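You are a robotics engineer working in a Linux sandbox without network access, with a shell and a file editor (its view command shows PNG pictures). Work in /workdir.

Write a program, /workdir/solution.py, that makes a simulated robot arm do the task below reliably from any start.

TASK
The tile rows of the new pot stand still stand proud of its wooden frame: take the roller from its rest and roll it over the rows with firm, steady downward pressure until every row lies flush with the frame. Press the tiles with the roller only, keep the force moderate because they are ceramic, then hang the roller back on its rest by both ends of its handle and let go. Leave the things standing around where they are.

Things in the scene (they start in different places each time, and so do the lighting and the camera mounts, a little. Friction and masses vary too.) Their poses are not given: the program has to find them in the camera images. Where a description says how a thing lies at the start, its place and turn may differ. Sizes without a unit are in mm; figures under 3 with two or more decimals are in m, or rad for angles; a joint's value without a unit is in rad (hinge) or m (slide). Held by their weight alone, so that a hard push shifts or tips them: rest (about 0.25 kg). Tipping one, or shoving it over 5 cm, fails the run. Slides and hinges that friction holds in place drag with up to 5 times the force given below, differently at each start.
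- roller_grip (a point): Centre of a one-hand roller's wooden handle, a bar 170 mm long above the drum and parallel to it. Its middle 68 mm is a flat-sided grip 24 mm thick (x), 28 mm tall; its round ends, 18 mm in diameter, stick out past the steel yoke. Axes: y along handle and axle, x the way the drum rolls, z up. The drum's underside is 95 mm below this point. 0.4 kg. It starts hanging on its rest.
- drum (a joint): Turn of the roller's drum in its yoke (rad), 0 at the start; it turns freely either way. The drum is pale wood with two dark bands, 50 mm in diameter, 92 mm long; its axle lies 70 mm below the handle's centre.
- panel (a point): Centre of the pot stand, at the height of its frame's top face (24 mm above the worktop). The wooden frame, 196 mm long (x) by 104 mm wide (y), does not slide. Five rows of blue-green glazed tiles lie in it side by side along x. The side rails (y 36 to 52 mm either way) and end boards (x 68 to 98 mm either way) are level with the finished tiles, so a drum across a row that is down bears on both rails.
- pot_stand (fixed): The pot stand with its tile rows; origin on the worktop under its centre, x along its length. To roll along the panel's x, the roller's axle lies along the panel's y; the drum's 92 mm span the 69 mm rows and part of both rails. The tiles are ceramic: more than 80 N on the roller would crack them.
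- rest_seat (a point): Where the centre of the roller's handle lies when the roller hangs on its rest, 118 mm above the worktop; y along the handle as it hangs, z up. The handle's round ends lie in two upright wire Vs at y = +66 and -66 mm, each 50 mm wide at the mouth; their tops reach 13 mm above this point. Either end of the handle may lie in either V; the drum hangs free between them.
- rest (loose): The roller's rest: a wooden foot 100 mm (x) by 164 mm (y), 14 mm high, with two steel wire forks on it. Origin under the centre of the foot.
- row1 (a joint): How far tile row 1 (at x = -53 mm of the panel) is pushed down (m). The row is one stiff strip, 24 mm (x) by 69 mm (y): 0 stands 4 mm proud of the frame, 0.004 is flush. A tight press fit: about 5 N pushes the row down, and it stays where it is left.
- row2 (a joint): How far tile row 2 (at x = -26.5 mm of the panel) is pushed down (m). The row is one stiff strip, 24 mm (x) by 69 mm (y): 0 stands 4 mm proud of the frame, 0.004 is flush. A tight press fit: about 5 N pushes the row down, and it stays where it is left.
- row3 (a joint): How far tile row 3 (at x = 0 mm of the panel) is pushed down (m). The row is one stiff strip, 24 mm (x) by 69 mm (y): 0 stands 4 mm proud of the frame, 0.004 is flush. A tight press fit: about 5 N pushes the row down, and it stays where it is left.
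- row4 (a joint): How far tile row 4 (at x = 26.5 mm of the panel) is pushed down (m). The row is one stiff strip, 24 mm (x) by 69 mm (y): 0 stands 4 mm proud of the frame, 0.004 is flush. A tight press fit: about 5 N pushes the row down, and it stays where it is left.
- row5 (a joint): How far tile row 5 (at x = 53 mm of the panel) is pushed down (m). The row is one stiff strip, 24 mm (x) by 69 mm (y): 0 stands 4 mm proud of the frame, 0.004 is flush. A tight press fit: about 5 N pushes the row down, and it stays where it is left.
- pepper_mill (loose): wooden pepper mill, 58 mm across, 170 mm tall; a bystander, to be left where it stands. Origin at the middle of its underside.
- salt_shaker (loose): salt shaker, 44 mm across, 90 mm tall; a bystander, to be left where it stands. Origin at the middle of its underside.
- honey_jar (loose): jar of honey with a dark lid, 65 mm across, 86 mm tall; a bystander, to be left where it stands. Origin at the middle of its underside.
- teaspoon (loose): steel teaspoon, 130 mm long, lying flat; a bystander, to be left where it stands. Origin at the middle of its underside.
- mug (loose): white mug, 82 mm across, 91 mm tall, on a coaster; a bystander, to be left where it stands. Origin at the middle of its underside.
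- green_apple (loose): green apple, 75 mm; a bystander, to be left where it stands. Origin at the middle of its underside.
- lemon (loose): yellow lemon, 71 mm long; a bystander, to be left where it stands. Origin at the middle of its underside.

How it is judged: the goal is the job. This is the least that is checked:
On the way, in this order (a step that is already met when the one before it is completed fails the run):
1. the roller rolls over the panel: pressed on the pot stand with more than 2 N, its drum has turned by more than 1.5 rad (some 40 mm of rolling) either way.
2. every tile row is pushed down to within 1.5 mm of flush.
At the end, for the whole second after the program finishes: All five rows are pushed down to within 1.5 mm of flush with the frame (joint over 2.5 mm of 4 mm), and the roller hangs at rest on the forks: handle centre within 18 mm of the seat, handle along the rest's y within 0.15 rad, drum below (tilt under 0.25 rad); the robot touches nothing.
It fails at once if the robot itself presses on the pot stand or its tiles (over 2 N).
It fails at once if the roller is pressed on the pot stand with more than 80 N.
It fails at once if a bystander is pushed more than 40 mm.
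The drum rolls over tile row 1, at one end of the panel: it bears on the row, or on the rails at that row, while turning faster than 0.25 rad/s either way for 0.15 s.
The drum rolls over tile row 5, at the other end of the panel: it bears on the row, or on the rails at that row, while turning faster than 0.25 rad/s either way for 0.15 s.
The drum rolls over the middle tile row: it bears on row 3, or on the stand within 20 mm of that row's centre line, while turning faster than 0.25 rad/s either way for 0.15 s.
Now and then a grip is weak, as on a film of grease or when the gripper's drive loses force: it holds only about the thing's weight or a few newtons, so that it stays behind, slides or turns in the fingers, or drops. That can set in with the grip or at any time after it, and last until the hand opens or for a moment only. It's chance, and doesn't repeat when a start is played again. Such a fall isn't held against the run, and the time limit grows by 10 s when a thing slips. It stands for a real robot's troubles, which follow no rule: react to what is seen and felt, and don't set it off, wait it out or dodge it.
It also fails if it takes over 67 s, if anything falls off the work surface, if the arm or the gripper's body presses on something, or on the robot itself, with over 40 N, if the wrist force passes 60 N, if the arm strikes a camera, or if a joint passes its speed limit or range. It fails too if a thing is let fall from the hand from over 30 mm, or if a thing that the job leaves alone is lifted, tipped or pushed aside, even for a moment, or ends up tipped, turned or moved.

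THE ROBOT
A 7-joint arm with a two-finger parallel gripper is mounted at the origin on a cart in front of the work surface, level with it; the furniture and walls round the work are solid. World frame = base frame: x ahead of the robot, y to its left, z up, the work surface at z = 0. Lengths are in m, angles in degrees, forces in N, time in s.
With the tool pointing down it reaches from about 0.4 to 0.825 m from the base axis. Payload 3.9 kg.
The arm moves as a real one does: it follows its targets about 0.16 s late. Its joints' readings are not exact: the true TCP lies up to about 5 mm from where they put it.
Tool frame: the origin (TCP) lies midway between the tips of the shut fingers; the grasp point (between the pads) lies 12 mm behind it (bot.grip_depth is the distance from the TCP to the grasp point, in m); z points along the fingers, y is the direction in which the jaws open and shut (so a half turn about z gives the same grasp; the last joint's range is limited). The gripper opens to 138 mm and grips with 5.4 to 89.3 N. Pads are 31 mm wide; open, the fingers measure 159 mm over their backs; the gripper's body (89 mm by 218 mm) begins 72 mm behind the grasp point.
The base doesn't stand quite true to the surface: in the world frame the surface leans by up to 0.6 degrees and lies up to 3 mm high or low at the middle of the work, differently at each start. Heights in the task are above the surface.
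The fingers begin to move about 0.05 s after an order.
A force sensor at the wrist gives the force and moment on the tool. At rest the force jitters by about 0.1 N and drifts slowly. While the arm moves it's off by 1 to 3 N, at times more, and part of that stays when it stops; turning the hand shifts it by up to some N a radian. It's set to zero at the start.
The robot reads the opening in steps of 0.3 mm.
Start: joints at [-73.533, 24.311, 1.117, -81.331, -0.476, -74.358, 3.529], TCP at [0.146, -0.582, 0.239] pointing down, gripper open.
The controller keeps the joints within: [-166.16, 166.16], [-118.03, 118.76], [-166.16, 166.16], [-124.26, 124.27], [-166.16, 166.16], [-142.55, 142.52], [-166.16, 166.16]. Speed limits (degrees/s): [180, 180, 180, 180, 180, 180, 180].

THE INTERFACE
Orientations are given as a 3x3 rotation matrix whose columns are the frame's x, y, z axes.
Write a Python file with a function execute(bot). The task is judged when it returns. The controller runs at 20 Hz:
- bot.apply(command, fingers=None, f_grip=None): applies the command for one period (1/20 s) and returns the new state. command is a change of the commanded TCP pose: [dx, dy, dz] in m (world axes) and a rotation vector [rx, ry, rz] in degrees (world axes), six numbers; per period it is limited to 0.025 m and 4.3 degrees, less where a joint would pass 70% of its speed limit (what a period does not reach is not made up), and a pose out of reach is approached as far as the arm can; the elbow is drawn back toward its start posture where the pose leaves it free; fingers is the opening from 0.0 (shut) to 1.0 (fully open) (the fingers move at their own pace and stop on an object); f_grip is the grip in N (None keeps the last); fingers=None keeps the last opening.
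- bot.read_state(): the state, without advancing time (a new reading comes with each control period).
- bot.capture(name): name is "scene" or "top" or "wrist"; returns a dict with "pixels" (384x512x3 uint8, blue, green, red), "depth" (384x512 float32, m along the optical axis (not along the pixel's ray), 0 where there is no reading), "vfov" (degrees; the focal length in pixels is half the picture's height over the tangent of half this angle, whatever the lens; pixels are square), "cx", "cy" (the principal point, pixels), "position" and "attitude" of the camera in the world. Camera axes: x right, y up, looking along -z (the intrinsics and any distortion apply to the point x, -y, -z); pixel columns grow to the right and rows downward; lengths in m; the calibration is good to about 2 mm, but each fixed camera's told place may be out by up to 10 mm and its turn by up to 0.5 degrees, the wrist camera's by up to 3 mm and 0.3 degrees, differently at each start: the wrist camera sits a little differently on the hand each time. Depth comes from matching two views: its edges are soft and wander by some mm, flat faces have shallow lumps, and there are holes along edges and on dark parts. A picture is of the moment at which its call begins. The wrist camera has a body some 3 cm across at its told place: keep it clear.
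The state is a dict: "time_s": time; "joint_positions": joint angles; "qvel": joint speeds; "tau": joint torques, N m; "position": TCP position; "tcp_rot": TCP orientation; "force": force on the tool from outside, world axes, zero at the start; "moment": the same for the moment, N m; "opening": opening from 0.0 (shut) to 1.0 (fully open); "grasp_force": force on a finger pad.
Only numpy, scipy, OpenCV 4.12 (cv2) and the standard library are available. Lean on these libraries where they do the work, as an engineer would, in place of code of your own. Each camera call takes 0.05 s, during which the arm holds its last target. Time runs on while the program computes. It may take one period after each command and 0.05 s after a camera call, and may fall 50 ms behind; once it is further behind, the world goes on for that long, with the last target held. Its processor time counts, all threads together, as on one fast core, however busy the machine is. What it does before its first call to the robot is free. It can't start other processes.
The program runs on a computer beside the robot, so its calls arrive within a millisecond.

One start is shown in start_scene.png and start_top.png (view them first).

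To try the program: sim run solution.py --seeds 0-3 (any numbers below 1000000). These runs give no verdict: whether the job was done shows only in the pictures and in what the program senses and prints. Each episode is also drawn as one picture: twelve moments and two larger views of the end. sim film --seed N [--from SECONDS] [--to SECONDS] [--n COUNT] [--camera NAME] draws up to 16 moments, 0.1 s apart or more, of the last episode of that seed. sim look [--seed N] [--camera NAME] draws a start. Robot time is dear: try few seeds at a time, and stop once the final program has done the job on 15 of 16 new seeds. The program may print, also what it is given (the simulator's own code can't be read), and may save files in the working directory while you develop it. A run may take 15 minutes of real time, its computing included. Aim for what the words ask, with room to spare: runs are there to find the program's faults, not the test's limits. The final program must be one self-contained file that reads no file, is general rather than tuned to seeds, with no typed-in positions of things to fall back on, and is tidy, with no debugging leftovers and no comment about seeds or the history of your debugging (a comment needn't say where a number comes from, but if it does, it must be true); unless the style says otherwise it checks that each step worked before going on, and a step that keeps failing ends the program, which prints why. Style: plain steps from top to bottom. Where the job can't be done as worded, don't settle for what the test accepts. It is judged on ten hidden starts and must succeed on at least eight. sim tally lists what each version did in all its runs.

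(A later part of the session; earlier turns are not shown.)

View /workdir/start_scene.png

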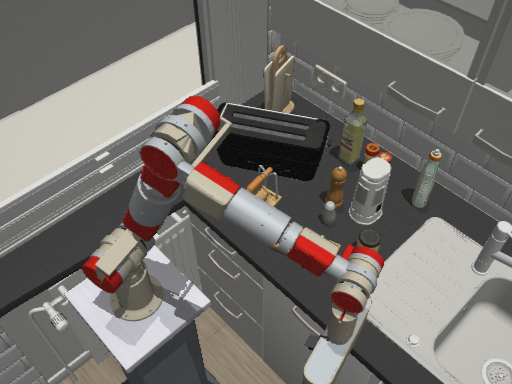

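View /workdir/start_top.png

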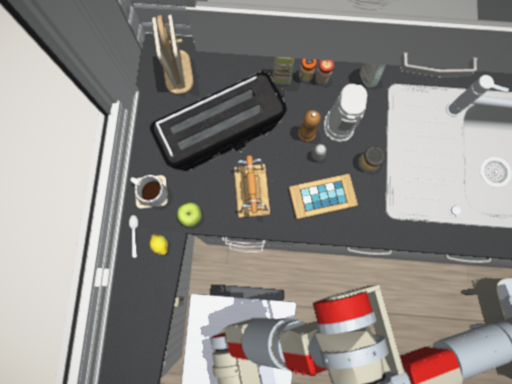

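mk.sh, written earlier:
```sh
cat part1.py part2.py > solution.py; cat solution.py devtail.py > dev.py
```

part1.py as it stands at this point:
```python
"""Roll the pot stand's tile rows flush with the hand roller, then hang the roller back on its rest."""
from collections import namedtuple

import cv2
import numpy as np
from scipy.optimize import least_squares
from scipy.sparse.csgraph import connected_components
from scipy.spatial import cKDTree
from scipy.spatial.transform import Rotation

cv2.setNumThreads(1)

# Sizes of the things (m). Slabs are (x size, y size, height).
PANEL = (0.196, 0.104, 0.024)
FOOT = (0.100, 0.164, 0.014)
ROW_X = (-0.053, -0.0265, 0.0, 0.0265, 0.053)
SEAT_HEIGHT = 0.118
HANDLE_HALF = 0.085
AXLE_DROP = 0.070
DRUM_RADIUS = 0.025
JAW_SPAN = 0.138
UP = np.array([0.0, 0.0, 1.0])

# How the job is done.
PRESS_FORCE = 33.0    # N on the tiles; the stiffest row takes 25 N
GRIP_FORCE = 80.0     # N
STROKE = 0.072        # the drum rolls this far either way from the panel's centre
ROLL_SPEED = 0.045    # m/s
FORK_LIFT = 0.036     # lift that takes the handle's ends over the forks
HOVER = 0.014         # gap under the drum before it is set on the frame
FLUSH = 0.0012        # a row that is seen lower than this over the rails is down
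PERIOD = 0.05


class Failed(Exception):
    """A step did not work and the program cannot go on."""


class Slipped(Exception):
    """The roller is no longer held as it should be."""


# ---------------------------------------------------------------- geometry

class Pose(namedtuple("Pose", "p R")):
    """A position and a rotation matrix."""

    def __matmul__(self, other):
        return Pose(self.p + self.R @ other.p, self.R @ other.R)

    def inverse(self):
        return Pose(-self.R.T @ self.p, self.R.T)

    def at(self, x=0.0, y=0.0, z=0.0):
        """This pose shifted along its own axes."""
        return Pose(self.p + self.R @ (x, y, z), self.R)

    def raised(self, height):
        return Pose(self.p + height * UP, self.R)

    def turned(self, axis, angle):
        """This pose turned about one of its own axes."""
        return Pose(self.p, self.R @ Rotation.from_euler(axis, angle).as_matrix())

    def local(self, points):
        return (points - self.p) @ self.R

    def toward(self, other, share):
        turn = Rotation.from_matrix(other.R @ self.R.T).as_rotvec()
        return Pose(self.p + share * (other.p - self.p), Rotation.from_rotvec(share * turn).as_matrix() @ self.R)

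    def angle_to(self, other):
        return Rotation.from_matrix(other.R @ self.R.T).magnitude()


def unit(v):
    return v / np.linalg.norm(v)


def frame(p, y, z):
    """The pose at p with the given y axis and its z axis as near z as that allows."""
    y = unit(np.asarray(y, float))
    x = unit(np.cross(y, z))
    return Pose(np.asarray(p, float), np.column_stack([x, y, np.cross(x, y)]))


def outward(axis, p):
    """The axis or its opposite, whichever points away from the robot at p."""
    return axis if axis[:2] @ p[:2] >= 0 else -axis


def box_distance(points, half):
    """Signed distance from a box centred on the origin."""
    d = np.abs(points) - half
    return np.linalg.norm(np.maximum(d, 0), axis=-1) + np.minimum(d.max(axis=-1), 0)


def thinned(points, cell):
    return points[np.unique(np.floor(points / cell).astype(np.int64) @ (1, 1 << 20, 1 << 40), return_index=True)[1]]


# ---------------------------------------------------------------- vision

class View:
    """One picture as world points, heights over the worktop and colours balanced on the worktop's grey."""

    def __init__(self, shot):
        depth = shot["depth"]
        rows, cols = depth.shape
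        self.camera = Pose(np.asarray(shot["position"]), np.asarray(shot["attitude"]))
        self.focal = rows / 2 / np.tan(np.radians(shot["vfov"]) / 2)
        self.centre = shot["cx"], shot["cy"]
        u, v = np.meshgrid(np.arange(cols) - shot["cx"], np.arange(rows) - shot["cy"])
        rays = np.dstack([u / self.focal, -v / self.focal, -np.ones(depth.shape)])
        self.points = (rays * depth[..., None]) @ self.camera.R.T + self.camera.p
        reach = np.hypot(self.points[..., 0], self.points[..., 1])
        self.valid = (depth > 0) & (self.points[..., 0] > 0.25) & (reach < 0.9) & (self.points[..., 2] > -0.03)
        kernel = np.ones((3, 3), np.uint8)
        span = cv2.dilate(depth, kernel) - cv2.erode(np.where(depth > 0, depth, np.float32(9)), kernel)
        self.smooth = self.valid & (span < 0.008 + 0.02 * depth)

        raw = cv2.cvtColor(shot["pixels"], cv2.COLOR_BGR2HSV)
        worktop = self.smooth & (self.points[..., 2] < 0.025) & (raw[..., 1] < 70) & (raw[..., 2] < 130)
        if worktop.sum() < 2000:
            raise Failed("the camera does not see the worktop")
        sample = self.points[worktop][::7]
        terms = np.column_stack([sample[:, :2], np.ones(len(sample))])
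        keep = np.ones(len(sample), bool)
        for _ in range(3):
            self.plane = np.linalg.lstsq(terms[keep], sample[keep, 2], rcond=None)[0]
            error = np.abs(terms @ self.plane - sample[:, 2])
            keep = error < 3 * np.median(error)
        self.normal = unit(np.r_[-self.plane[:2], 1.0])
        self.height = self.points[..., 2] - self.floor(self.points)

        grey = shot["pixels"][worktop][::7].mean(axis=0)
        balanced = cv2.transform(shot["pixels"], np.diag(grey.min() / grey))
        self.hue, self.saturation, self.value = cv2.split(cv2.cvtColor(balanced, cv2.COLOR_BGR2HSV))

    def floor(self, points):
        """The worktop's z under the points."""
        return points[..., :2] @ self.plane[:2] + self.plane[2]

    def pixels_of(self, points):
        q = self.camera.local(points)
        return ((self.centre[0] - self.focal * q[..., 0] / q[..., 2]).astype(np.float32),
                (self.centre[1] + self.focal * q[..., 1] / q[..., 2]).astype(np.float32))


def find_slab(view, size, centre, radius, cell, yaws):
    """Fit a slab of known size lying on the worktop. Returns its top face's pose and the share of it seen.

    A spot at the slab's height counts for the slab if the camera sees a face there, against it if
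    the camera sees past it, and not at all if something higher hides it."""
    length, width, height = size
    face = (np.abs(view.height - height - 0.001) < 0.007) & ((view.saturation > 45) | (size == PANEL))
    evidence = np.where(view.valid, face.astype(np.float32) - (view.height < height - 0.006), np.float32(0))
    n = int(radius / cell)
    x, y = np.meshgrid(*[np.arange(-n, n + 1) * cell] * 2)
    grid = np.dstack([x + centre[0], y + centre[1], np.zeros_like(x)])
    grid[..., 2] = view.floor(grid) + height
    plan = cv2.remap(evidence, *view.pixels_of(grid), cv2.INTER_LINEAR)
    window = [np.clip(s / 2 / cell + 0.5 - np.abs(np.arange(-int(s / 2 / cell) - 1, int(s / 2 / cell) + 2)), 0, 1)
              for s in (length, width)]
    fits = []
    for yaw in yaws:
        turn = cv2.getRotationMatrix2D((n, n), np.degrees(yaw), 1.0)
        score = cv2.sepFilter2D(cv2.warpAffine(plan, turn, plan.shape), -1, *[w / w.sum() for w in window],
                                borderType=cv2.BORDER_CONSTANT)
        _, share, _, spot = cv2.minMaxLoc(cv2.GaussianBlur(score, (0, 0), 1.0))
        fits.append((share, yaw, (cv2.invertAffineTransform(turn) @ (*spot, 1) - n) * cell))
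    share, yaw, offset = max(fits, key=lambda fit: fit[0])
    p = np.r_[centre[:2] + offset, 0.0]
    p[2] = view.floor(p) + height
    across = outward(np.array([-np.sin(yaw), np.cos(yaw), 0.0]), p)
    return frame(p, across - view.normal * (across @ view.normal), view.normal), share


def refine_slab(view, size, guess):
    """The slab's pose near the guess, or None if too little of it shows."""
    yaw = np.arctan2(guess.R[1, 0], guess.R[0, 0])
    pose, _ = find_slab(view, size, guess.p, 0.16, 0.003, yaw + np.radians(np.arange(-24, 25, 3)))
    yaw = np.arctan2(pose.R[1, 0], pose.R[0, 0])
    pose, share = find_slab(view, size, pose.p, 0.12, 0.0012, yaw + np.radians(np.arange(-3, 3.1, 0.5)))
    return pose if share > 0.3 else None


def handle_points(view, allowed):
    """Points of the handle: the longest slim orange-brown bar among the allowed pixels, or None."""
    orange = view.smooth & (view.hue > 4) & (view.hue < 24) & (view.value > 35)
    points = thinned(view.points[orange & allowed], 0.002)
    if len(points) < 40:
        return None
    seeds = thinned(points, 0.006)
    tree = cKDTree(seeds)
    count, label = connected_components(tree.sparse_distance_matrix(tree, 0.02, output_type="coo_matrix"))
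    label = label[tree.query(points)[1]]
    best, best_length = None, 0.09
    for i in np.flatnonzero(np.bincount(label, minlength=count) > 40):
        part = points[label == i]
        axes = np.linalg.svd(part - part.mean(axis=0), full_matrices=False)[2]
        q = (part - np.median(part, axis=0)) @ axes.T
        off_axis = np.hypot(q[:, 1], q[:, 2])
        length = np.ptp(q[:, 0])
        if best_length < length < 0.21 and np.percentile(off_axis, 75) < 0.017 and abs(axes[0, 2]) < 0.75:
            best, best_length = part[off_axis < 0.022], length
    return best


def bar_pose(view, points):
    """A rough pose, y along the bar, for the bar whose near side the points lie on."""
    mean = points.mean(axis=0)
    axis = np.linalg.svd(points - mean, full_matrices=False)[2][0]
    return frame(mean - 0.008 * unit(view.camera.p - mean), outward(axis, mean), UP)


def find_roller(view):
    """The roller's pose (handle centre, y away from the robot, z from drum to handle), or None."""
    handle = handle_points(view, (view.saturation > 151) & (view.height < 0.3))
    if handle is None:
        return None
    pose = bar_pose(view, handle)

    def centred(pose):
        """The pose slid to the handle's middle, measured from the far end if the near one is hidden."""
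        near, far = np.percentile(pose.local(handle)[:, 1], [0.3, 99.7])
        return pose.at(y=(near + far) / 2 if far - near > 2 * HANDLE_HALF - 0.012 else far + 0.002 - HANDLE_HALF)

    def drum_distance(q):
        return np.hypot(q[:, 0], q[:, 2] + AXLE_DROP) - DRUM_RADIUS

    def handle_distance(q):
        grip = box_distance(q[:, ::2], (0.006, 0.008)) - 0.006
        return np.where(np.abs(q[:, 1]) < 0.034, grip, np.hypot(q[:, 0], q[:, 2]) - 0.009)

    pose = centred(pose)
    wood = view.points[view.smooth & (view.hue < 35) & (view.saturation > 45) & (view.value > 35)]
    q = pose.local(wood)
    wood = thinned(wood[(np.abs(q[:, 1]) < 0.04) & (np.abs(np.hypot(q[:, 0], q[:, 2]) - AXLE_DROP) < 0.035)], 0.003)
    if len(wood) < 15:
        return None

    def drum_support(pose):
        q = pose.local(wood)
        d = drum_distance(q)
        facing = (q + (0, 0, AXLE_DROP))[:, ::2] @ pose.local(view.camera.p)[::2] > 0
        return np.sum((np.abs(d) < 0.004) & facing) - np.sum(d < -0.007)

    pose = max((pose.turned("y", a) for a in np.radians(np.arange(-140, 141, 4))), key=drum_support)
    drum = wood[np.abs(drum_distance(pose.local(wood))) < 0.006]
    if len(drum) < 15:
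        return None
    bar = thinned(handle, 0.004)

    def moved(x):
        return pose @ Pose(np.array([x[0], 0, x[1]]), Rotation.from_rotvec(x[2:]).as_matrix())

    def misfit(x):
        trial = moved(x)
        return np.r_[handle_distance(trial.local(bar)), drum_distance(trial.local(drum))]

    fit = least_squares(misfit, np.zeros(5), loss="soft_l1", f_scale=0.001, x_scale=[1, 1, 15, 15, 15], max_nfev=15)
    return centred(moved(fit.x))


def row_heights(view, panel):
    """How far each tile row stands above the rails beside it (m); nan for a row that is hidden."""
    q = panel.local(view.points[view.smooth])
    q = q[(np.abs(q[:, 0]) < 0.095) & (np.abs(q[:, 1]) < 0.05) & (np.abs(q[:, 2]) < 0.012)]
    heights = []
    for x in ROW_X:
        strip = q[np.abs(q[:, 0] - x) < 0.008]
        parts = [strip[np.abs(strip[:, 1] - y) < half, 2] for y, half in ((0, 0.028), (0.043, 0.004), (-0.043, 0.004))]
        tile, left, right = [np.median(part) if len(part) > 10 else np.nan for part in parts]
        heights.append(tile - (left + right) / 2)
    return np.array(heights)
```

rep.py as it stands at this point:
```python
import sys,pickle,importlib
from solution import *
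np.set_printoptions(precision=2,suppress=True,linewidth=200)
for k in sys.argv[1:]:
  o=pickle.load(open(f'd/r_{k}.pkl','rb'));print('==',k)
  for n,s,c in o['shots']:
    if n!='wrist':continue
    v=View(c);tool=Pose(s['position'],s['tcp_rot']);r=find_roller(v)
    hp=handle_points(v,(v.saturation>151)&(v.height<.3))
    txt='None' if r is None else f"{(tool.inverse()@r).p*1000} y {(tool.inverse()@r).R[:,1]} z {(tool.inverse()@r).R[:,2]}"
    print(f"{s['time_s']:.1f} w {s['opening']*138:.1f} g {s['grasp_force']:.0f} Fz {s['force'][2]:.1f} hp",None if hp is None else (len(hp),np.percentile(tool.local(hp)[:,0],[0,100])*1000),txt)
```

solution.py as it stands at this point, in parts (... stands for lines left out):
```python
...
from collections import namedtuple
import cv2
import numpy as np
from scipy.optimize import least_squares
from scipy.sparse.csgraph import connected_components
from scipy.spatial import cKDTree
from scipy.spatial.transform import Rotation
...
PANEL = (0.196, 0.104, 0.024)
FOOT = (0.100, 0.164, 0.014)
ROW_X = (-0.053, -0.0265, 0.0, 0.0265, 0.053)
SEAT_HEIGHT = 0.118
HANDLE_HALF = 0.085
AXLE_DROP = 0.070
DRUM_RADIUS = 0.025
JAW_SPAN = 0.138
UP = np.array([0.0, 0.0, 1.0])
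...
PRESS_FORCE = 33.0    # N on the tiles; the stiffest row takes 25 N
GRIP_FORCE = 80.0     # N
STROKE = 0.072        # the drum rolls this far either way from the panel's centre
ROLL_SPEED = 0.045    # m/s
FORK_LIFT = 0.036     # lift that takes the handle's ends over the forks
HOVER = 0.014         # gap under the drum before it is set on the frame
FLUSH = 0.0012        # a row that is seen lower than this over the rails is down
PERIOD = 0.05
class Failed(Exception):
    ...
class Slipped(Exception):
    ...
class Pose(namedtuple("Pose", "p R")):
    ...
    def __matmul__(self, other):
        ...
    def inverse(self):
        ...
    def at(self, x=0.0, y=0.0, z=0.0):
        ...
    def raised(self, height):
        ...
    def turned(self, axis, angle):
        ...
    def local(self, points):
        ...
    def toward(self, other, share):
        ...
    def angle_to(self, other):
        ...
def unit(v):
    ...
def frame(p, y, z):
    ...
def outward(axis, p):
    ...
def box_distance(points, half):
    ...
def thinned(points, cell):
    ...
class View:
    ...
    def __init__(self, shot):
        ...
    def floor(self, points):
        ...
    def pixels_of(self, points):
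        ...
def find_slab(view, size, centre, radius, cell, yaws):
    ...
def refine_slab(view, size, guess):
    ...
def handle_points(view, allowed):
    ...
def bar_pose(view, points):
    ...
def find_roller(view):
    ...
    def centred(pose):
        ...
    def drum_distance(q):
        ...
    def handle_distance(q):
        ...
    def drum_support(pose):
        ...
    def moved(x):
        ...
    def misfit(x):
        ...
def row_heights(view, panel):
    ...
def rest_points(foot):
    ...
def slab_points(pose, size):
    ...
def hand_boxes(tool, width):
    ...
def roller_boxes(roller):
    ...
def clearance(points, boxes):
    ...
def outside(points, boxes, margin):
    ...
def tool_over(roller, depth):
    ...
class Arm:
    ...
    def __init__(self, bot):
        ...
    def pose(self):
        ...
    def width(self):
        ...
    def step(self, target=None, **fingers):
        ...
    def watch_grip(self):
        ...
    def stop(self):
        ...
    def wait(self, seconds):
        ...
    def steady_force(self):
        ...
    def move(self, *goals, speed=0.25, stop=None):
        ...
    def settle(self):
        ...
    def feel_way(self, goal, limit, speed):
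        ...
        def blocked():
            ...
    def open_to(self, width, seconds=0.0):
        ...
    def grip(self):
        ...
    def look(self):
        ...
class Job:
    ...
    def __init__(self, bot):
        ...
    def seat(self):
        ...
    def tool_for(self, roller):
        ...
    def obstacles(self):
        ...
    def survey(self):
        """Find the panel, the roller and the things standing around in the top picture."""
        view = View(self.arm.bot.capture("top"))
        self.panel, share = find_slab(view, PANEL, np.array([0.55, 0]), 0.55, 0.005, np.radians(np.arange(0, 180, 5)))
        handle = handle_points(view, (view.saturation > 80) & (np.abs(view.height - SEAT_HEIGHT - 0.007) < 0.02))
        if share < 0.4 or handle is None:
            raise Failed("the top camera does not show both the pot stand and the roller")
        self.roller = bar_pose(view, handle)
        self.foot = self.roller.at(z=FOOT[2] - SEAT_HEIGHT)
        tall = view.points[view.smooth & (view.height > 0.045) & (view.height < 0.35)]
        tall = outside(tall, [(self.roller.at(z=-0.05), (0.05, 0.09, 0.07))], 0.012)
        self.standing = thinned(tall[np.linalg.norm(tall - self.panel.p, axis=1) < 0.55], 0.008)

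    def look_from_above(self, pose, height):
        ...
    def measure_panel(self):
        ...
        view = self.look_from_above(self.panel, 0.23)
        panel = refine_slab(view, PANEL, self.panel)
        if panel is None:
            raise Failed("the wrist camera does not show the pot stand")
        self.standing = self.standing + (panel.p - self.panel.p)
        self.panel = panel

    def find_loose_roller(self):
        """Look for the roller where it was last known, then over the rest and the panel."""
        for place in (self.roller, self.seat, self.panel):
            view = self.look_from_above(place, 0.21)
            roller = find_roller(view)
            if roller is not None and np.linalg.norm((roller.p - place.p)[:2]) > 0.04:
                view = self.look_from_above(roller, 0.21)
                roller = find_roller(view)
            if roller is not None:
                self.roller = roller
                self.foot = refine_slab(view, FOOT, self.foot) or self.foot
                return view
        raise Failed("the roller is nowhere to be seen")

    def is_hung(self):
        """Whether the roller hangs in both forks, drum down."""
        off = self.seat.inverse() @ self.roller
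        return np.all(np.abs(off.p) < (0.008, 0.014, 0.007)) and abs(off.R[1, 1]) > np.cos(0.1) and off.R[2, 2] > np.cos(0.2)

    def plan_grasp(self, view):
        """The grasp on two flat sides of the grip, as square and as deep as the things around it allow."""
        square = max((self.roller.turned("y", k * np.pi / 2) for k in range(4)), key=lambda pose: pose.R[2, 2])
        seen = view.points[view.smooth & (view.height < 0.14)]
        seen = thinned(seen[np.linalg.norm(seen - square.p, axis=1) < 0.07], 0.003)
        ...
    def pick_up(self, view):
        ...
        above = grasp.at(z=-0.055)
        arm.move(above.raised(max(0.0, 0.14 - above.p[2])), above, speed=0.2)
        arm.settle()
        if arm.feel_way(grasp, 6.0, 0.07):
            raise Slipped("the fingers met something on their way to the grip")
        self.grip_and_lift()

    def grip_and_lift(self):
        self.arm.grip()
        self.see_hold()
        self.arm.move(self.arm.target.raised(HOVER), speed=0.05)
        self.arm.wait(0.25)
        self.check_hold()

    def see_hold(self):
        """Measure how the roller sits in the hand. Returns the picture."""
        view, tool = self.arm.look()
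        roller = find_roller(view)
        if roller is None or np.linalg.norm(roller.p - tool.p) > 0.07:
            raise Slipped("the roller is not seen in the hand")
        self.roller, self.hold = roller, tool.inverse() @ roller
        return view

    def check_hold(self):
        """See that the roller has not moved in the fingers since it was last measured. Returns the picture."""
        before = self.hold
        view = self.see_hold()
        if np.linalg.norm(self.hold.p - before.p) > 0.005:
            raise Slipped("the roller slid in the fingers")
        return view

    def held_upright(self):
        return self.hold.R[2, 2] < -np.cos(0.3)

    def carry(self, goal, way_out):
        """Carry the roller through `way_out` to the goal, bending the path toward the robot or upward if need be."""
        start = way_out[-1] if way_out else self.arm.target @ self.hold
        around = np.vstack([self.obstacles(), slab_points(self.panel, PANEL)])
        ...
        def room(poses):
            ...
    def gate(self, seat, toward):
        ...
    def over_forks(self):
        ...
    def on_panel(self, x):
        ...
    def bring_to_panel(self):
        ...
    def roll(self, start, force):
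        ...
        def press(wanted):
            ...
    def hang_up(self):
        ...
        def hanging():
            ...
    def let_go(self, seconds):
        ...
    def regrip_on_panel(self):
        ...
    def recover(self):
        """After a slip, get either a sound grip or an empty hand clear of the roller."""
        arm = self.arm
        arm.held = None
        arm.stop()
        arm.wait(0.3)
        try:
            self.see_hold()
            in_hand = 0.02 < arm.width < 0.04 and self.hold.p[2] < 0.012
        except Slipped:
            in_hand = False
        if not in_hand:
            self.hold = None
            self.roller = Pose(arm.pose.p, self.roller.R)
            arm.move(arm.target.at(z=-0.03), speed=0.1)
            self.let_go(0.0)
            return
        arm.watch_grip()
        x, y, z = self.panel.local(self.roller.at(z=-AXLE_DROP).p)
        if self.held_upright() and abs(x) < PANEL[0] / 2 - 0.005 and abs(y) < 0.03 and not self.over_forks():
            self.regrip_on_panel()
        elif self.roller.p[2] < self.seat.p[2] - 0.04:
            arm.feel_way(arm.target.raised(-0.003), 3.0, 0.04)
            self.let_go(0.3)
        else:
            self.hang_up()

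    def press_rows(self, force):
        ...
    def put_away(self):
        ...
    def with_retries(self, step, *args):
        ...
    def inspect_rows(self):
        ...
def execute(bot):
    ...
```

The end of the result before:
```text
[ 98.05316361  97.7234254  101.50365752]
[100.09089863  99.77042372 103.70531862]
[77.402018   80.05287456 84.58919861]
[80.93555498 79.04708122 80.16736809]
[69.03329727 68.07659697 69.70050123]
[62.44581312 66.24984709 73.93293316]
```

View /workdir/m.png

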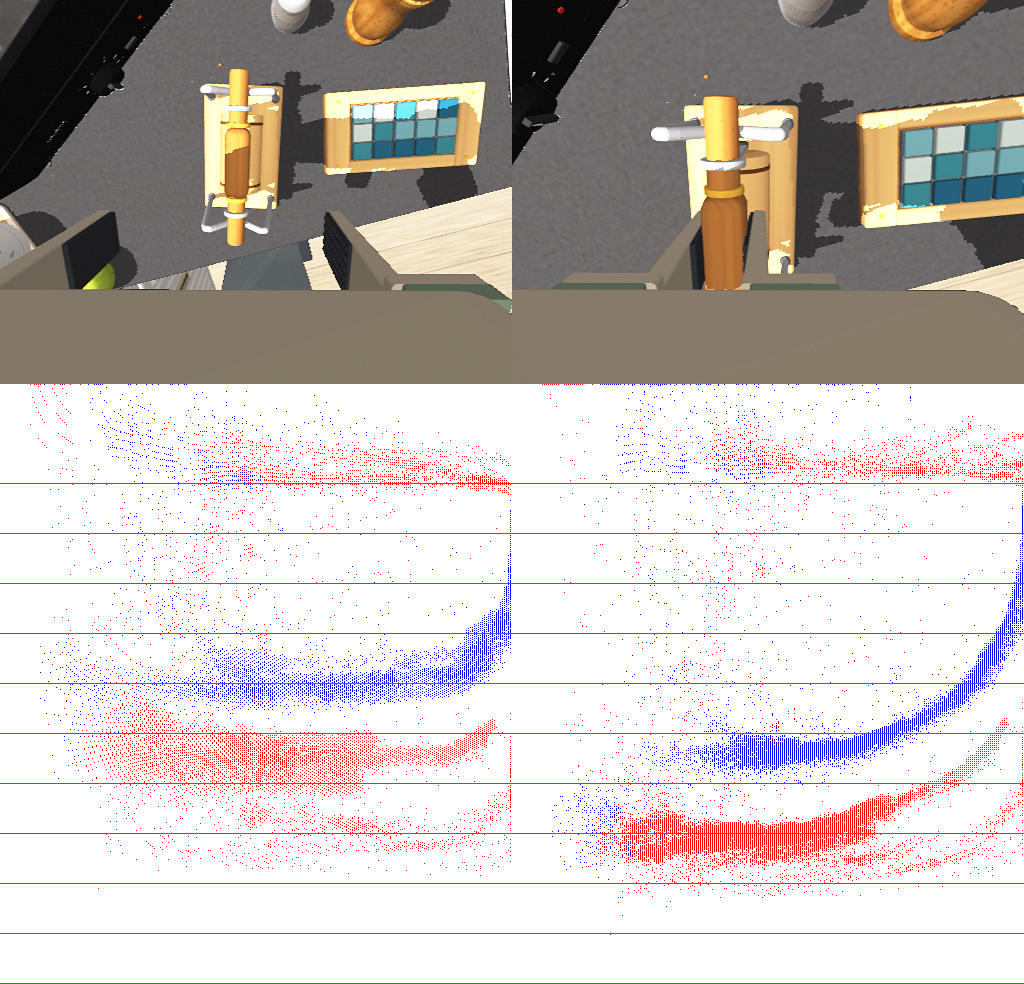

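```bash
cd /workdir; cat > ed.py <<'E'
class F:
    def __init__(s,n): s.n=n; s.s=open(n).read()
    def rep(s,a,b):
        assert s.s.count(a)==1,(s.s.count(a),a); s.s=s.s.replace(a,b)
    def between(s,a,b,new):
        i=s.s.index(a);j=s.s.index(b,i) if b else len(s.s); s.s=s.s[:i]+new+s.s[j:]
    def save(s): open(s.n,'w').write(s.s)
E
python3 - <<'E'
from ed import F
f=F('part1.py')
f.rep("from scipy.sparse.csgraph import connected_components\nfrom scipy.spatial import cKDTree\n","")
f.rep('''        worktop = self.smooth & (self.points[..., 2] < 0.025) & (raw[..., 1] < 70) & (raw[..., 2] < 130)
        if worktop.sum() < 2000:
            raise Failed("the camera does not see the worktop")
''','''        worktop = self.smooth & (self.points[..., 2] < 0.025) & (raw[..., 1] < 70)
        if worktop.sum() < 2000:
            raise Failed("the camera does not see the worktop")
        worktop &= raw[..., 2] < 1.6 * np.percentile(raw[..., 2][worktop], 35)
''')
f.rep('''        self.hue, self.saturation, self.value = cv2.split(cv2.cvtColor(balanced, cv2.COLOR_BGR2HSV))
''','''        hue, self.saturation, value = cv2.split(cv2.cvtColor(balanced, cv2.COLOR_BGR2HSV))
        self.wooden = self.smooth & (hue > 4) & (hue < 36) & (value > 30)
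        self.green = shot["pixels"][..., 1]
        self.depth = depth
''')
f.rep('''                (self.centre[1] + self.focal * q[..., 1] / q[..., 2]).astype(np.float32))
''','''                (self.centre[1] + self.focal * q[..., 1] / q[..., 2]).astype(np.float32))

    def handle_coloured(self):
        """Broad patches of deeper colour than the pale wood; bright light washes both out."""
        limit = np.interp(np.arange(256), (150, 200, 230, 255), (157, 141, 120, 90))
        deep = (self.saturation > limit[self.green]).astype(np.uint8)
        return self.wooden & (cv2.morphologyEx(deep, cv2.MORPH_OPEN, np.ones((5, 5), np.uint8)) > 0)

    def agreement(self, surface):
        """For rows of surface points: +1 where the camera sees a face there, -1 where it sees past, else 0."""
        seen = cv2.remap(self.depth, *self.pixels_of(surface), cv2.INTER_NEAREST)
        beyond = seen + self.camera.local(surface)[..., 2]
        return (np.abs(beyond) < 0.005).astype(float) - (beyond > 0.008)
''')
f.rep("    face = (np.abs(view.height - height - 0.001) < 0.007) & ((view.saturation > 45) | (size == PANEL))\n","    face = np.abs(view.height - height - 0.001) < 0.007\n")
f.rep("share > 0.3 else None","share > 0.25 else None")
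f.between("def handle_points","def row_heights",'''def find_bar(view, points):
    """A rough pose (y along it) of the slim, roughly level bar that most of the points lie on, or None."""
    points = thinned(points, 0.004)
    if len(points) < 40:
        return None
    random = np.random.default_rng(0)
    a, b = points[random.integers(len(points), size=(2, 6000))]
    length = np.linalg.norm(b - a, axis=1)
    usable = np.flatnonzero((length > 0.05) & (length < 0.16) & (np.abs(b - a)[:, 2] < 0.6 * length))
    best, best_score = None, 35
    for i in usable[:250]:
        offset = points - (a[i] + b[i]) / 2
        along = offset @ ((b[i] - a[i]) / length[i])
        across = np.sqrt(np.maximum(np.einsum("ij,ij->i", offset, offset) - along ** 2, 0))
        on = (across < 0.014) & (np.abs(along) < HANDLE_HALF)
        score = on.sum() - 2 * np.sum((across > 0.02) & (across < 0.045) & (np.abs(along) < HANDLE_HALF))
        if score > best_score:
            best, best_score = on, score
    if best is None:
        return None
    mean = points[best].mean(axis=0)
    axis = np.linalg.svd(points[best] - mean, full_matrices=False)[2][0]
    return frame(mean - 0.008 * unit(view.camera.p - mean), outward(axis, mean), UP)


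def find_roller(view, allowed):
    """The roller's pose (handle centre, y away from the robot, z from drum to handle), or None.

    `allowed` picks, out of an array of points, those that may belong to the handle."""
    coloured = view.points[view.handle_coloured()]
    coloured = thinned(coloured[allowed(coloured)], 0.002)
    pose = find_bar(view, coloured)
    if pose is None:
        return None

    def handle_distance(q):
        grip = box_distance(q[:, ::2], (0.007, 0.009)) - 0.005
        return np.where(np.abs(q[:, 1]) < 0.034, grip, np.hypot(q[:, 0], q[:, 2]) - 0.009)

    def drum_distance(q):
        return np.hypot(q[:, 0], q[:, 2] + AXLE_DROP) - DRUM_RADIUS

    def centred(pose):
        """The pose slid to the handle's middle (from the far end if the near one is hidden), and its points."""
        q = pose.local(coloured)
        near_axis = np.flatnonzero(np.hypot(q[:, 0], q[:, 2]) < 0.019)
        order = near_axis[np.argsort(q[near_axis, 1])]
        run = max(np.split(order, np.flatnonzero(np.diff(q[order, 1]) > 0.012) + 1), key=len)
        near, far = np.percentile(q[run, 1], [0.3, 99.7])
        whole = abs(far - near - 2 * HANDLE_HALF) < 0.012
        return pose.at(y=(near + far) / 2 if whole else far + 0.002 - HANDLE_HALF), coloured[run]

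    def drum_face(pose):
        """Points on the side of the drum that faces the camera."""
        axle = pose.at(z=-AXLE_DROP)
        x, _, z = axle.local(view.camera.p)
        angle, y = np.meshgrid(np.arctan2(x, z) + np.linspace(-1, 1, 9), np.linspace(-0.04, 0.04, 9))
        return np.dstack([DRUM_RADIUS * np.sin(angle), y, DRUM_RADIUS * np.cos(angle)]).reshape(-1, 3) @ axle.R.T + axle.p

    pose, handle = centred(pose)
    swings = [pose.turned("y", angle) for angle in np.radians(np.arange(-140, 141, 3))]
    support = view.agreement(np.array([drum_face(swing) for swing in swings])).sum(axis=1)
    if support.max() < 4:
        return None
    pose = swings[np.argmax(support)]
    q = pose.local(view.points[view.wooden])
    drum = thinned(view.points[view.wooden][(np.abs(drum_distance(q)) < 0.006) & (np.abs(q[:, 1]) < 0.04)], 0.003)
    handle = thinned(handle, 0.004)

    def moved(x):
        return pose @ Pose(np.array([x[0], 0, x[1]]), Rotation.from_rotvec(x[2:]).as_matrix())

    def misfit(x):
        trial = moved(x)
        return np.r_[handle_distance(trial.local(handle)), drum_distance(trial.local(drum))]

    fit = least_squares(misfit, np.zeros(5), loss="soft_l1", f_scale=0.001, x_scale=[1, 1, 15, 15, 15], max_nfev=15)
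    return centred(moved(fit.x))[0] if np.median(np.abs(fit.fun)) < 0.002 else None


''')
f.save()
f=F('part2.py')
f.rep('''        handle = handle_points(view, (view.saturation > 80) & (np.abs(view.height - SEAT_HEIGHT - 0.007) < 0.02))
        if share < 0.4 or handle is None:
''','''        at_seat_height = np.abs(view.height - SEAT_HEIGHT - 0.007) < 0.02
        self.roller = find_bar(view, view.points[view.wooden & (view.saturation > 70) & at_seat_height])
        if share < 0.4 or self.roller is None:
''')
f.rep("        self.roller = bar_pose(view, handle)\n","")
f.between("    def find_loose_roller","    def is_hung",'''    def find_loose_roller(self):
        """Look for the roller where it was last known, then over the rest and the panel. Returns the picture."""

        def off_the_stand(points):
            return box_distance(self.panel.at(z=-0.012).local(points), (0.098, 0.052, 0.012)) > 0.005

        for place in (self.roller, self.seat, self.panel):
            view = self.look_from_above(place, 0.21)
            roller = find_roller(view, off_the_stand)
            if roller and np.linalg.norm((roller.p - place.p)[:2]) > 0.06:
                view = self.look_from_above(roller, 0.21)
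                roller = find_roller(view, off_the_stand)
            if roller:
                self.roller = roller
                self.foot = refine_slab(view, FOOT, self.foot) or self.foot
                return view
        raise Failed("the roller is nowhere to be seen")

''')
f.between("    def grip_and_lift","    def held_upright",'''    def grip_and_lift(self):
        self.hold = self.arm.pose.inverse() @ self.roller
        self.arm.grip()
        self.see_hold()
        self.arm.move(self.arm.target.raised(HOVER), speed=0.05)
        self.arm.wait(0.25)
        self.check_hold()

    def see_hold(self):
        """Measure how the roller sits in the hand; the last measure stands if it does not show."""
        view, tool = self.arm.look()
        roller = find_roller(view, lambda points: box_distance(tool.at(z=-0.02).local(points), (0.11, 0.025, 0.05)) < 0)
        if roller:
            self.hold = tool.inverse() @ roller
        self.roller = tool @ self.hold
        return view

    def check_hold(self):
        """See that the roller has not moved in the fingers since it was last measured. Returns the picture."""
        before = self.hold
        view = self.see_hold()
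        if np.linalg.norm(self.hold.p - before.p) > 0.005:
            raise Slipped("the roller slid in the fingers")
        return view

''')
f.between("        try:\n            self.see_hold()","        arm.watch_grip()\n        x, y",'''        if not (self.hold and 0.015 < arm.width < 0.04):
            self.hold = None
            self.roller = Pose(arm.pose.p, self.roller.R)
            self.let_go(0.0)
            return
        self.see_hold()
''')
f.save()
E
sh mk.sh
cat > rep.py <<'E'
import sys,pickle,glob,time
from solution import *
np.set_printoptions(precision=2,suppress=True,linewidth=200)
for k in sys.argv[1:]:
  o=pickle.load(open(f'd/r_{k}.pkl','rb'));print('==',k)
  for n,s,c in o['shots']:
    v=View(c)
    if n!='wrist':
        pan,sh=find_slab(v,PANEL,np.array([.55,0]),.55,.005,np.radians(np.arange(0,180,5)));b=find_bar(v,v.points[v.wooden&(v.saturation>70)&(abs(v.height-.125)<.02)]);print('top',pan.p*1000,sh,b.p*1000,b.R[:,1]);foot=b.at(z=-.104);first=True;continue
    if first: pan=refine_slab(v,PANEL,pan);first=False;continue
    tool=Pose(s['position'],s['tcp_rot']);t=time.process_time()
    if s['grasp_force']>3: r=find_roller(v,lambda points: box_distance(tool.at(z=-0.02).local(points), (0.11, 0.025, 0.05)) < 0)
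    else: r=find_roller(v,lambda points: box_distance(pan.at(z=-0.012).local(points), (0.098, 0.052, 0.012)) > 0.005)
    t=time.process_time()-t;ft=refine_slab(v,FOOT,foot)
    txt='None' if r is None else f"{(tool.inverse()@r).p*1000} y {(tool.inverse()@r).R[:,1]} z {(tool.inverse()@r).R[:,2]}"
    print(f"{s['time_s']:.1f} w {s['opening']*138:.1f} g {s['grasp_force']:.0f} Fz {s['force'][2]:.1f} {t:.2f}",txt,'foot',ft and (ft.p[:2]*1000,round(float(np.degrees(np.arctan2(ft.R[1,1],ft.R[0,1]))),1)))
E
OMP_NUM_THREADS=1 python3 rep.py 967096 955905 713520 862760 331945 168104
```

```text
== 967096
top [423.04  48.8   23.2 ] 0.6681394577026367 [ 545.46 -202.15  114.45] [ 1.   -0.08 -0.01]
5.7 w 137.9 g 0 Fz -2.1 0.09 [41.71 15.33 95.94] y [ 1.   -0.    0.02] z [ 0.02  0.   -1.  ] foot (array([ 550.44, -212.79]), -4.2)
9.2 w 23.7 g 80 Fz 0.6 0.08 [  1.33  -1.83 -24.96] y [ 1.   -0.01 -0.01] z [-0.01 -0.01 -1.  ] foot (array([ 549.42, -210.31]), -4.2)
10.0 w 23.7 g 80 Fz -5.5 0.08 [  1.72  -2.13 -25.18] y [ 1.   -0.01 -0.  ] z [-0.   -0.01 -1.  ] foot (array([ 547.79, -208.36]), -4.2)
12.7 w 23.7 g 80 Fz -5.2 0.09 [  1.63  -2.2  -24.78] y [ 1.   -0.   -0.01] z [-0.01 -0.02 -1.  ] foot (array([ 545.56, -206.4 ]), -3.7)
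13.1 w 23.7 g 80 Fz -5.5 0.09 [  1.89  -2.17 -24.74] y [ 1.   -0.   -0.01] z [-0.01 -0.01 -1.  ] foot (array([ 545.56, -206.4 ]), -3.7)
15.4 w 27.9 g 80 Fz 7.2 0.09 [  1.07  -2.55 -21.08] y [ 1.  0. -0.] z [-0.   -0.24 -0.97] foot (array([ 545.56, -206.4 ]), -3.7)
16.2 w 27.9 g 80 Fz -5.6 0.09 [  1.54  -2.66 -21.  ] y [ 1. -0. -0.] z [-0.   -0.24 -0.97] foot (array([ 545.55, -206.39]), -4.2)
17.2 w 27.9 g 80 Fz -6.3 0.09 [  1.54  -2.51 -21.02] y [ 1. -0. -0.] z [-0.   -0.24 -0.97] foot (array([ 547.87, -207.15]), -3.7)
27.8 w 27.9 g 80 Fz -5.4 0.09 [  1.49  -2.61 -21.17] y [ 1. -0.  0.] z [ 0.   -0.24 -0.97] foot (array([ 546.67, -207.07]), -3.7)
29.6 w 27.9 g 80 Fz -5.4 0.09 [  1.11  -2.4  -20.82] y [ 1.   -0.01 -0.  ] z [-0.   -0.24 -0.97] foot (array([ 548.5 , -212.17]), 0.3)
34.2 w 46.1 g 0 Fz -1.5 0.09 [40.26  1.05 95.7 ] y [1.   0.   0.02] z [ 0.02 -0.02 -1.  ] foot (array([ 548.57, -212.78]), -0.2)
36.1 w 46.1 g 0 Fz -1.8 0.04 None foot (array([ 545.03, -209.84]), -0.2)
== 955905
top [ 460.   -300.     15.29] 0.7722939848899841 [468.2  -84.02 110.14] [ 0.97 -0.25  0.  ]
4.5 w 137.9 g 0 Fz -1.4 0.07 [49.45  1.9  95.59] y [ 1.   -0.02  0.01] z [ 0.01 -0.01 -1.  ] foot (array([479.65, -88.21]), -13.5)
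8.0 w 23.4 g 80 Fz 5.7 0.08 [  2.99  -0.37 -25.42] y [ 1.   -0.   -0.01] z [-0.01 -0.01 -1.  ] foot (array([477.9 , -87.75]), -14.0)
8.4 w 23.4 g 80 Fz 5.0 0.08 [  2.9   -0.41 -25.5 ] y [ 1.    0.   -0.01] z [-0.01 -0.01 -1.  ] foot (array([477.92, -87.74]), -13.5)
10.6 w 46.1 g 0 Fz -1.3 0.07 [47.74  0.29 95.16] y [ 1.   -0.    0.01] z [ 0.01 -0.01 -1.  ] foot (array([478.49, -87.93]), -13.5)
14.0 w 23.4 g 80 Fz 0.3 0.08 [  0.4   -0.08 -24.98] y [ 1.   -0.01 -0.01] z [-0.01  0.   -1.  ] foot (array([478.2 , -86.57]), -13.5)
14.4 w 23.4 g 80 Fz 3.0 0.08 [  0.02   0.48 -24.96] y [ 1.   -0.01 -0.01] z [-0.01  0.01 -1.  ] foot (array([478.48, -85.41]), -13.5)
16.5 w 46.1 g 0 Fz -1.2 0.08 [43.93 -1.4  95.24] y [ 1.   -0.01  0.01] z [ 0.01  0.   -1.  ] foot (array([475.77, -84.08]), -13.0)
19.9 w 23.4 g 80 Fz -1.0 0.07 [  0.07  -0.   -24.81] y [ 1.   -0.   -0.01] z [-0.01 -0.   -1.  ] foot (array([475.96, -82.57]), -13.0)
20.7 w 23.4 g 80 Fz -4.8 0.08 [  0.67  -0.14 -24.89] y [ 1.   -0.   -0.01] z [-0.01 -0.   -1.  ] foot (array([475.96, -82.57]), -13.0)
22.6 w 23.4 g 80 Fz -5.2 0.08 [  0.11  -0.15 -24.94] y [ 1.   -0.   -0.01] z [-0.01 -0.   -1.  ] foot (array([477.39, -84.66]), -12.5)
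33.1 w 23.4 g 80 Fz -5.0 0.08 [ -0.     0.   -25.33] y [ 1.   -0.01 -0.  ] z [-0.  0. -1.] foot (array([477.39, -84.66]), -12.5)
34.2 w 23.4 g 80 Fz -5.1 0.07 [  0.71  -0.13 -24.83] y [ 1.   -0.01 -0.01] z [-0.01 -0.   -1.  ] foot (array([476.22, -84.4 ]), -12.5)
39.0 w 46.1 g 0 Fz -1.7 0.08 [40.   -1.54 94.36] y [ 1.   -0.    0.01] z [ 0.01 -0.   -1.  ] foot (array([476.8 , -84.59]), -12.5)
40.7 w 46.1 g 0 Fz -1.3 0.07 [  51.24 -217.09   94.42] y [0.98 0.22 0.01] z [ 0.01  0.   -1.  ] foot (array([477.14, -85.84]), -12.5)
== 713520
top [515.52 -92.39  28.47] 0.7361965775489807 [ 493.91 -331.64  123.99] [ 0.97 -0.26  0.02]
4.9 w 137.9 g 0 Fz -0.4 0.04 [38.12  0.55 98.14] y [ 1.    0.01 -0.  ] z [-0.  0. -1.] foot (array([ 493.58, -325.3 ]), -13.8)
8.3 w 23.7 g 80 Fz 2.1 0.04 [  2.36  -0.04 -24.51] y [ 1.   -0.   -0.01] z [-0.01 -0.   -1.  ] foot (array([ 491.94, -326.76]), -14.3)
9.1 w 23.7 g 80 Fz -4.6 0.04 [  2.29   0.11 -24.45] y [ 1.   -0.01 -0.01] z [-0.01  0.   -1.  ] foot (array([ 491.95, -326.78]), -14.8)
11.2 w 23.7 g 80 Fz -4.0 0.04 [  1.85  -0.13 -24.52] y [ 1.   -0.   -0.01] z [-0.01  0.   -1.  ] foot (array([ 491.55, -323.57]), -14.8)
11.6 w 23.7 g 80 Fz -4.2 0.05 [  2.15   0.1  -24.46] y [ 1.   -0.01 -0.01] z [-0.01  0.   -1.  ] foot (array([ 491.55, -323.57]), -14.8)
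13.8 w 46.1 g 0 Fz -0.2 0.04 [ 26.   -49.18 175.82] y [ 1.   -0.04 -0.  ] z [-0.04 -0.99  0.15] foot (array([ 491.25, -324.73]), -14.3)
14.6 w 46.1 g 0 Fz -0.6 0.05 [ 37.72   1.05 176.58] y [ 1.  0. -0.] z [ 0.   -0.99  0.16] foot (array([ 491.25, -324.73]), -14.3)
18.6 w 28.7 g 79 Fz 5.3 0.05 [ 0.8   0.26 -5.4 ] y [ 1.    0.   -0.01] z [ 0.   -0.99  0.13] foot (array([ 490.85, -321.53]), -14.3)
19.4 w 28.7 g 77 Fz -3.4 0.05 [ 0.79  0.2  -5.31] y [ 1.    0.   -0.01] z [ 0.   -0.99  0.12] foot (array([ 490.85, -321.52]), -14.8)
21.8 w 28.7 g 77 Fz -3.4 0.04 [ 0.27  0.5  -5.37] y [ 1.   -0.   -0.01] z [-0.   -0.99  0.12] foot (array([ 492.11, -326.19]), -14.3)
28.0 w 46.1 g 0 Fz -0.4 0.05 [37.85 -3.47 97.9 ] y [ 1. -0. -0.] z [-0.    0.06 -1.  ] foot (array([ 491.27, -334.05]), -14.8)
31.4 w 23.7 g 80 Fz 1.7 0.04 [  2.21   0.4  -24.69] y [ 1.   -0.01 -0.01] z [-0.01 -0.   -1.  ] foot (array([ 490.1 , -333.76]), -15.8)
32.1 w 23.7 g 80 Fz -3.9 0.04 [  2.93   0.11 -24.86] y [ 1.   -0.   -0.01] z [-0.01 -0.   -1.  ] foot (array([ 489.26, -332.27]), -15.3)
34.2 w 23.7 g 80 Fz -4.0 0.05 [  2.18   0.18 -25.1 ] y [ 1.   -0.01  0.  ] z [ 0.  0. -1.] foot (array([ 488.29, -328.92]), -15.3)
34.6 w 23.7 g 80 Fz -4.1 0.05 [  1.82   0.16 -25.  ] y [ 1.   -0.01 -0.01] z [-0.01  0.   -1.  ] foot (array([ 488.29, -328.92]), -15.3)
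37.0 w 27.9 g 80 Fz 4.7 0.05 [  2.51  -0.48 -23.52] y [ 1. -0. -0.] z [-0.   -0.25 -0.97] foot (array([ 488.29, -328.92]), -15.3)
37.8 w 27.9 g 80 Fz -4.2 0.05 [  2.28  -0.32 -23.31] y [ 1.   -0.   -0.01] z [-0.01 -0.24 -0.97] foot (array([ 488.29, -328.92]), -15.3)
38.1 w 27.9 g 80 Fz -3.8 0.05 [  2.27  -0.24 -23.41] y [ 1.   -0.01 -0.01] z [-0.01 -0.24 -0.97] foot (array([ 488.29, -328.92]), -15.3)
39.6 w 27.9 g 80 Fz -2.7 0.05 [  1.94  -0.22 -23.23] y [ 1.   -0.   -0.01] z [-0.01 -0.24 -0.97] foot (array([ 486.9 , -335.17]), -11.8)
40.0 w 27.9 g 80 Fz -3.2 0.05 [  2.33  -0.3  -23.42] y [ 1. -0. -0.] z [-0.   -0.24 -0.97] foot (array([ 486.9 , -335.17]), -11.8)
42.7 w 46.1 g 0 Fz 0.0 0.04 [ 45.5   27.28 189.59] y [ 0.99  0.16 -0.  ] z [-0.16  0.99  0.01] foot (array([ 489.08, -354.  ]), -11.3)
46.8 w 29.0 g 79 Fz 6.5 0.04 [ -9.94  -0.11 -10.12] y [ 1.   -0.01  0.01] z [ 0.   -0.78 -0.63] foot (array([ 487.92, -353.77]), -11.8)
47.6 w 29.0 g 77 Fz -3.7 0.06 [-9.86  0.23 -9.13] y [ 1.   -0.01  0.  ] z [-0.01 -0.65 -0.76] foot (array([ 487.92, -353.77]), -11.8)
50.1 w 29.0 g 77 Fz -3.5 0.05 [-10.07  -0.17  -8.58] y [ 1. -0. -0.] z [0.   0.99 0.12] foot (array([ 488.85, -355.16]), -10.3)
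57.4 w 46.1 g 0 Fz -0.3 0.05 [36.34  2.4  97.41] y [ 1. -0. -0.] z [-0.   -0.04 -1.  ] foot (array([ 488.37, -366.12]), -10.3)
60.9 w 23.4 g 80 Fz 0.7 0.04 [  1.78   0.24 -25.62] y [ 1.   -0.01 -0.01] z [-0.01  0.   -1.  ] foot (array([ 486.62, -365.74]), -10.8)
61.7 w 23.4 g 80 Fz -3.5 0.05 [  2.09   0.13 -25.67] y [ 1.   -0.01 -0.  ] z [-0.  0. -1.] foot (array([ 484.26, -365.29]), -10.8)
64.1 w 23.4 g 80 Fz -4.2 0.05 [  2.35   0.47 -26.07] y [ 1.   -0.01  0.  ] z [ 0.    0.01 -1.  ] foot (array([ 483.58, -362.35]), -10.8)
== 862760
top [466.27   3.87  19.04] 0.7138986587524414 [ 445.8  -181.06  111.43] [ 0.94 -0.33  0.01]
5.1 w 137.9 g 0 Fz -1.2 0.07 [ 43.45   4.57 100.16] y [1.   0.01 0.01] z [ 0.01  0.01 -1.  ] foot (array([ 451.84, -183.15]), -19.1)
8.5 w 23.4 g 80 Fz 1.8 0.05 [  1.24   0.96 -25.35] y [ 1.   -0.   -0.01] z [-0.01  0.   -1.  ] foot (array([ 450.71, -182.76]), -19.1)
8.9 w 23.4 g 80 Fz 3.3 0.05 [  0.77   1.04 -25.32] y [ 1.   -0.01 -0.01] z [-0.01  0.   -1.  ] foot (array([ 450.71, -182.76]), -19.1)
11.6 w 46.1 g 0 Fz -1.3 0.05 [41.05  0.71 98.56] y [1.   0.01 0.  ] z [ 0.    0.01 -1.  ] foot (array([ 451.84, -183.15]), -19.1)
15.1 w 23.4 g 80 Fz -1.5 0.05 [  0.71   0.81 -25.18] y [ 1.   -0.   -0.01] z [-0.01  0.   -1.  ] foot (array([ 450.71, -182.76]), -19.1)
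15.8 w 23.4 g 80 Fz -5.0 0.05 [  0.01   0.79 -25.17] y [ 1.   -0.   -0.01] z [-0.01  0.   -1.  ] foot (array([ 450.7 , -182.77]), -19.6)
17.6 w 23.4 g 80 Fz -5.7 0.07 [  0.38   0.38 -24.97] y [ 1.    0.   -0.02] z [-0.02 -0.   -1.  ] foot (array([ 451.28, -182.96]), -19.1)
18.0 w 23.4 g 80 Fz -5.3 0.06 [  0.46   0.5  -24.91] y [ 1.    0.   -0.02] z [-0.02  0.   -1.  ] foot (array([ 451.28, -182.96]), -19.1)
20.2 w 46.1 g 0 Fz -1.3 0.06 [ 47.76 -67.88 177.39] y [1.   0.02 0.  ] z [ 0.02 -0.99  0.15] foot (array([ 449.57, -182.37]), -19.1)
21.1 w 46.1 g 0 Fz -1.1 0.06 [ 39.25   0.93 177.49] y [1.   0.01 0.01] z [ 0.01 -0.99  0.15] foot (array([ 449.57, -182.37]), -19.1)
25.0 w 29.2 g 79 Fz 5.5 0.07 [ 1.83  0.96 -5.85] y [ 1.   -0.   -0.01] z [-0.   -0.99  0.13] foot (array([ 451.09, -181.61]), -18.6)
25.4 w 29.2 g 79 Fz 5.0 0.07 [ 1.8   0.91 -5.89] y [ 1.   -0.   -0.01] z [-0.   -0.99  0.13] foot (array([ 451.09, -181.61]), -18.6)
27.9 w 46.1 g 0 Fz -1.6 0.06 [ 46.    -6.85 176.8 ] y [ 1.   -0.03  0.  ] z [-0.03 -0.99  0.15] foot (array([ 449.57, -182.37]), -19.1)
31.8 w 29.2 g 79 Fz 4.9 0.05 [ 2.24  0.91 -6.16] y [ 1.   -0.   -0.01] z [-0.   -0.99  0.13] foot (array([ 451.31, -181.05]), -18.6)
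32.2 w 29.2 g 79 Fz 5.6 0.04 [ 1.88  0.9  -6.13] y [ 1.  0. -0.] z [ 0.   -0.99  0.13] foot (array([ 451.31, -181.05]), -18.6)
34.7 w 46.1 g 0 Fz -1.4 0.04 [ 46.48  -5.15 176.73] y [ 1.   -0.04  0.  ] z [-0.04 -0.99  0.15] foot (array([ 449.57, -182.37]), -19.1)
38.7 w 28.7 g 79 Fz 2.5 0.06 [ 1.41  1.13 -3.01] y [ 1. -0. -0.] z [-0.   -0.99  0.13] foot (array([ 449.03, -180.27]), -19.1)
== 331945
top [ 466.04 -274.59   28.67] 0.7260366082191467 [497.21 -69.92 125.29] [ 0.96 -0.28 -0.03]
4.4 w 137.9 g 0 Fz -1.1 0.05 [29.09  6.2  98.9 ] y [1.   0.04 0.01] z [ 0.01  0.   -1.  ] foot (array([486.11, -72.6 ]), -18.3)
7.8 w 23.4 g 80 Fz 3.9 0.04 [  0.36   0.56 -25.35] y [ 1.   -0.01 -0.01] z [-0.01 -0.   -1.  ] foot (array([486.11, -72.6 ]), -18.8)
8.7 w 23.4 g 80 Fz -5.1 0.04 [  0.19   0.68 -25.57] y [ 1.   -0.01 -0.  ] z [-0.    0.01 -1.  ] foot (array([487.24, -72.98]), -18.8)
10.6 w 23.4 g 80 Fz -5.0 0.05 [  0.39   0.47 -25.07] y [ 1.   -0.   -0.01] z [-0.01 -0.   -1.  ] foot (array([487.41, -74.34]), -18.8)
21.1 w 23.4 g 80 Fz -5.0 0.05 [  0.52   0.71 -25.46] y [ 1.   -0.01 -0.  ] z [-0.  0. -1.] foot (array([487.41, -74.34]), -18.8)
22.2 w 23.4 g 80 Fz -4.9 0.04 [  0.42   0.61 -25.38] y [ 1.   -0.01 -0.  ] z [-0.  0. -1.] foot (array([486.86, -74.12]), -18.8)
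26.9 w 46.1 g 0 Fz -1.2 0.06 [39.75  0.44 96.81] y [1. 0. 0.] z [ 0.    0.01 -1.  ] foot (array([486.86, -74.12]), -18.8)
28.4 w 46.1 g 0 Fz -1.2 0.05 [  29.33 -202.33   99.55] y [0.99 0.11 0.01] z [ 0.01  0.   -1.  ] foot (array([487.95, -76.42]), -18.3)
== 168104
top [ 520.05 -266.32   29.41] 0.7489890456199646 [465.91 -38.53 123.28] [ 0.99 -0.15 -0.01]
4.5 w 137.9 g 0 Fz -1.7 0.07 [40.4   0.67 91.85] y [ 1.   -0.02  0.01] z [ 0.01  0.   -1.  ] foot (array([463.81, -38.18]), -7.3)
8.0 w 23.7 g 80 Fz 5.9 0.07 [  2.43   0.82 -25.44] y [ 1.   -0.01 -0.01] z [-0.01 -0.01 -1.  ] foot (array([462.9 , -36.25]), -7.3)
8.7 w 23.7 g 80 Fz -4.9 0.08 [  2.72   0.82 -25.46] y [ 1.   -0.01 -0.01] z [-0.01 -0.01 -1.  ] foot (array([463.06, -35.06]), -7.3)
10.9 w 23.7 g 80 Fz -5.1 0.08 [  1.97   1.02 -25.68] y [ 1.   -0.01 -0.01] z [-0.01 -0.   -1.  ] foot (array([464.4 , -38.31]), -6.3)
21.6 w 23.7 g 80 Fz -5.1 0.08 [  2.22   0.72 -25.38] y [ 1.   -0.01 -0.01] z [-0.01 -0.   -1.  ] foot (array([464.55, -37.12]), -7.3)
23.1 w 23.7 g 80 Fz -5.1 0.08 [  2.15   0.93 -25.57] y [ 1.   -0.01 -0.01] z [-0.01 -0.   -1.  ] foot (array([462.77, -36.84]), -7.3)
27.8 w 46.1 g 0 Fz -1.7 0.07 [39.25 -2.16 91.32] y [ 1.   -0.    0.01] z [ 0.01 -0.   -1.  ] foot (array([463.06, -39.34]), -7.3)
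29.4 w 46.1 g 0 Fz -1.6 0.09 [ -73.71 -203.96   90.2 ] y [ 0.99 -0.14  0.01] z [ 0.01 -0.   -1.  ] foot (array([462.77, -41.12]), -7.3)
```

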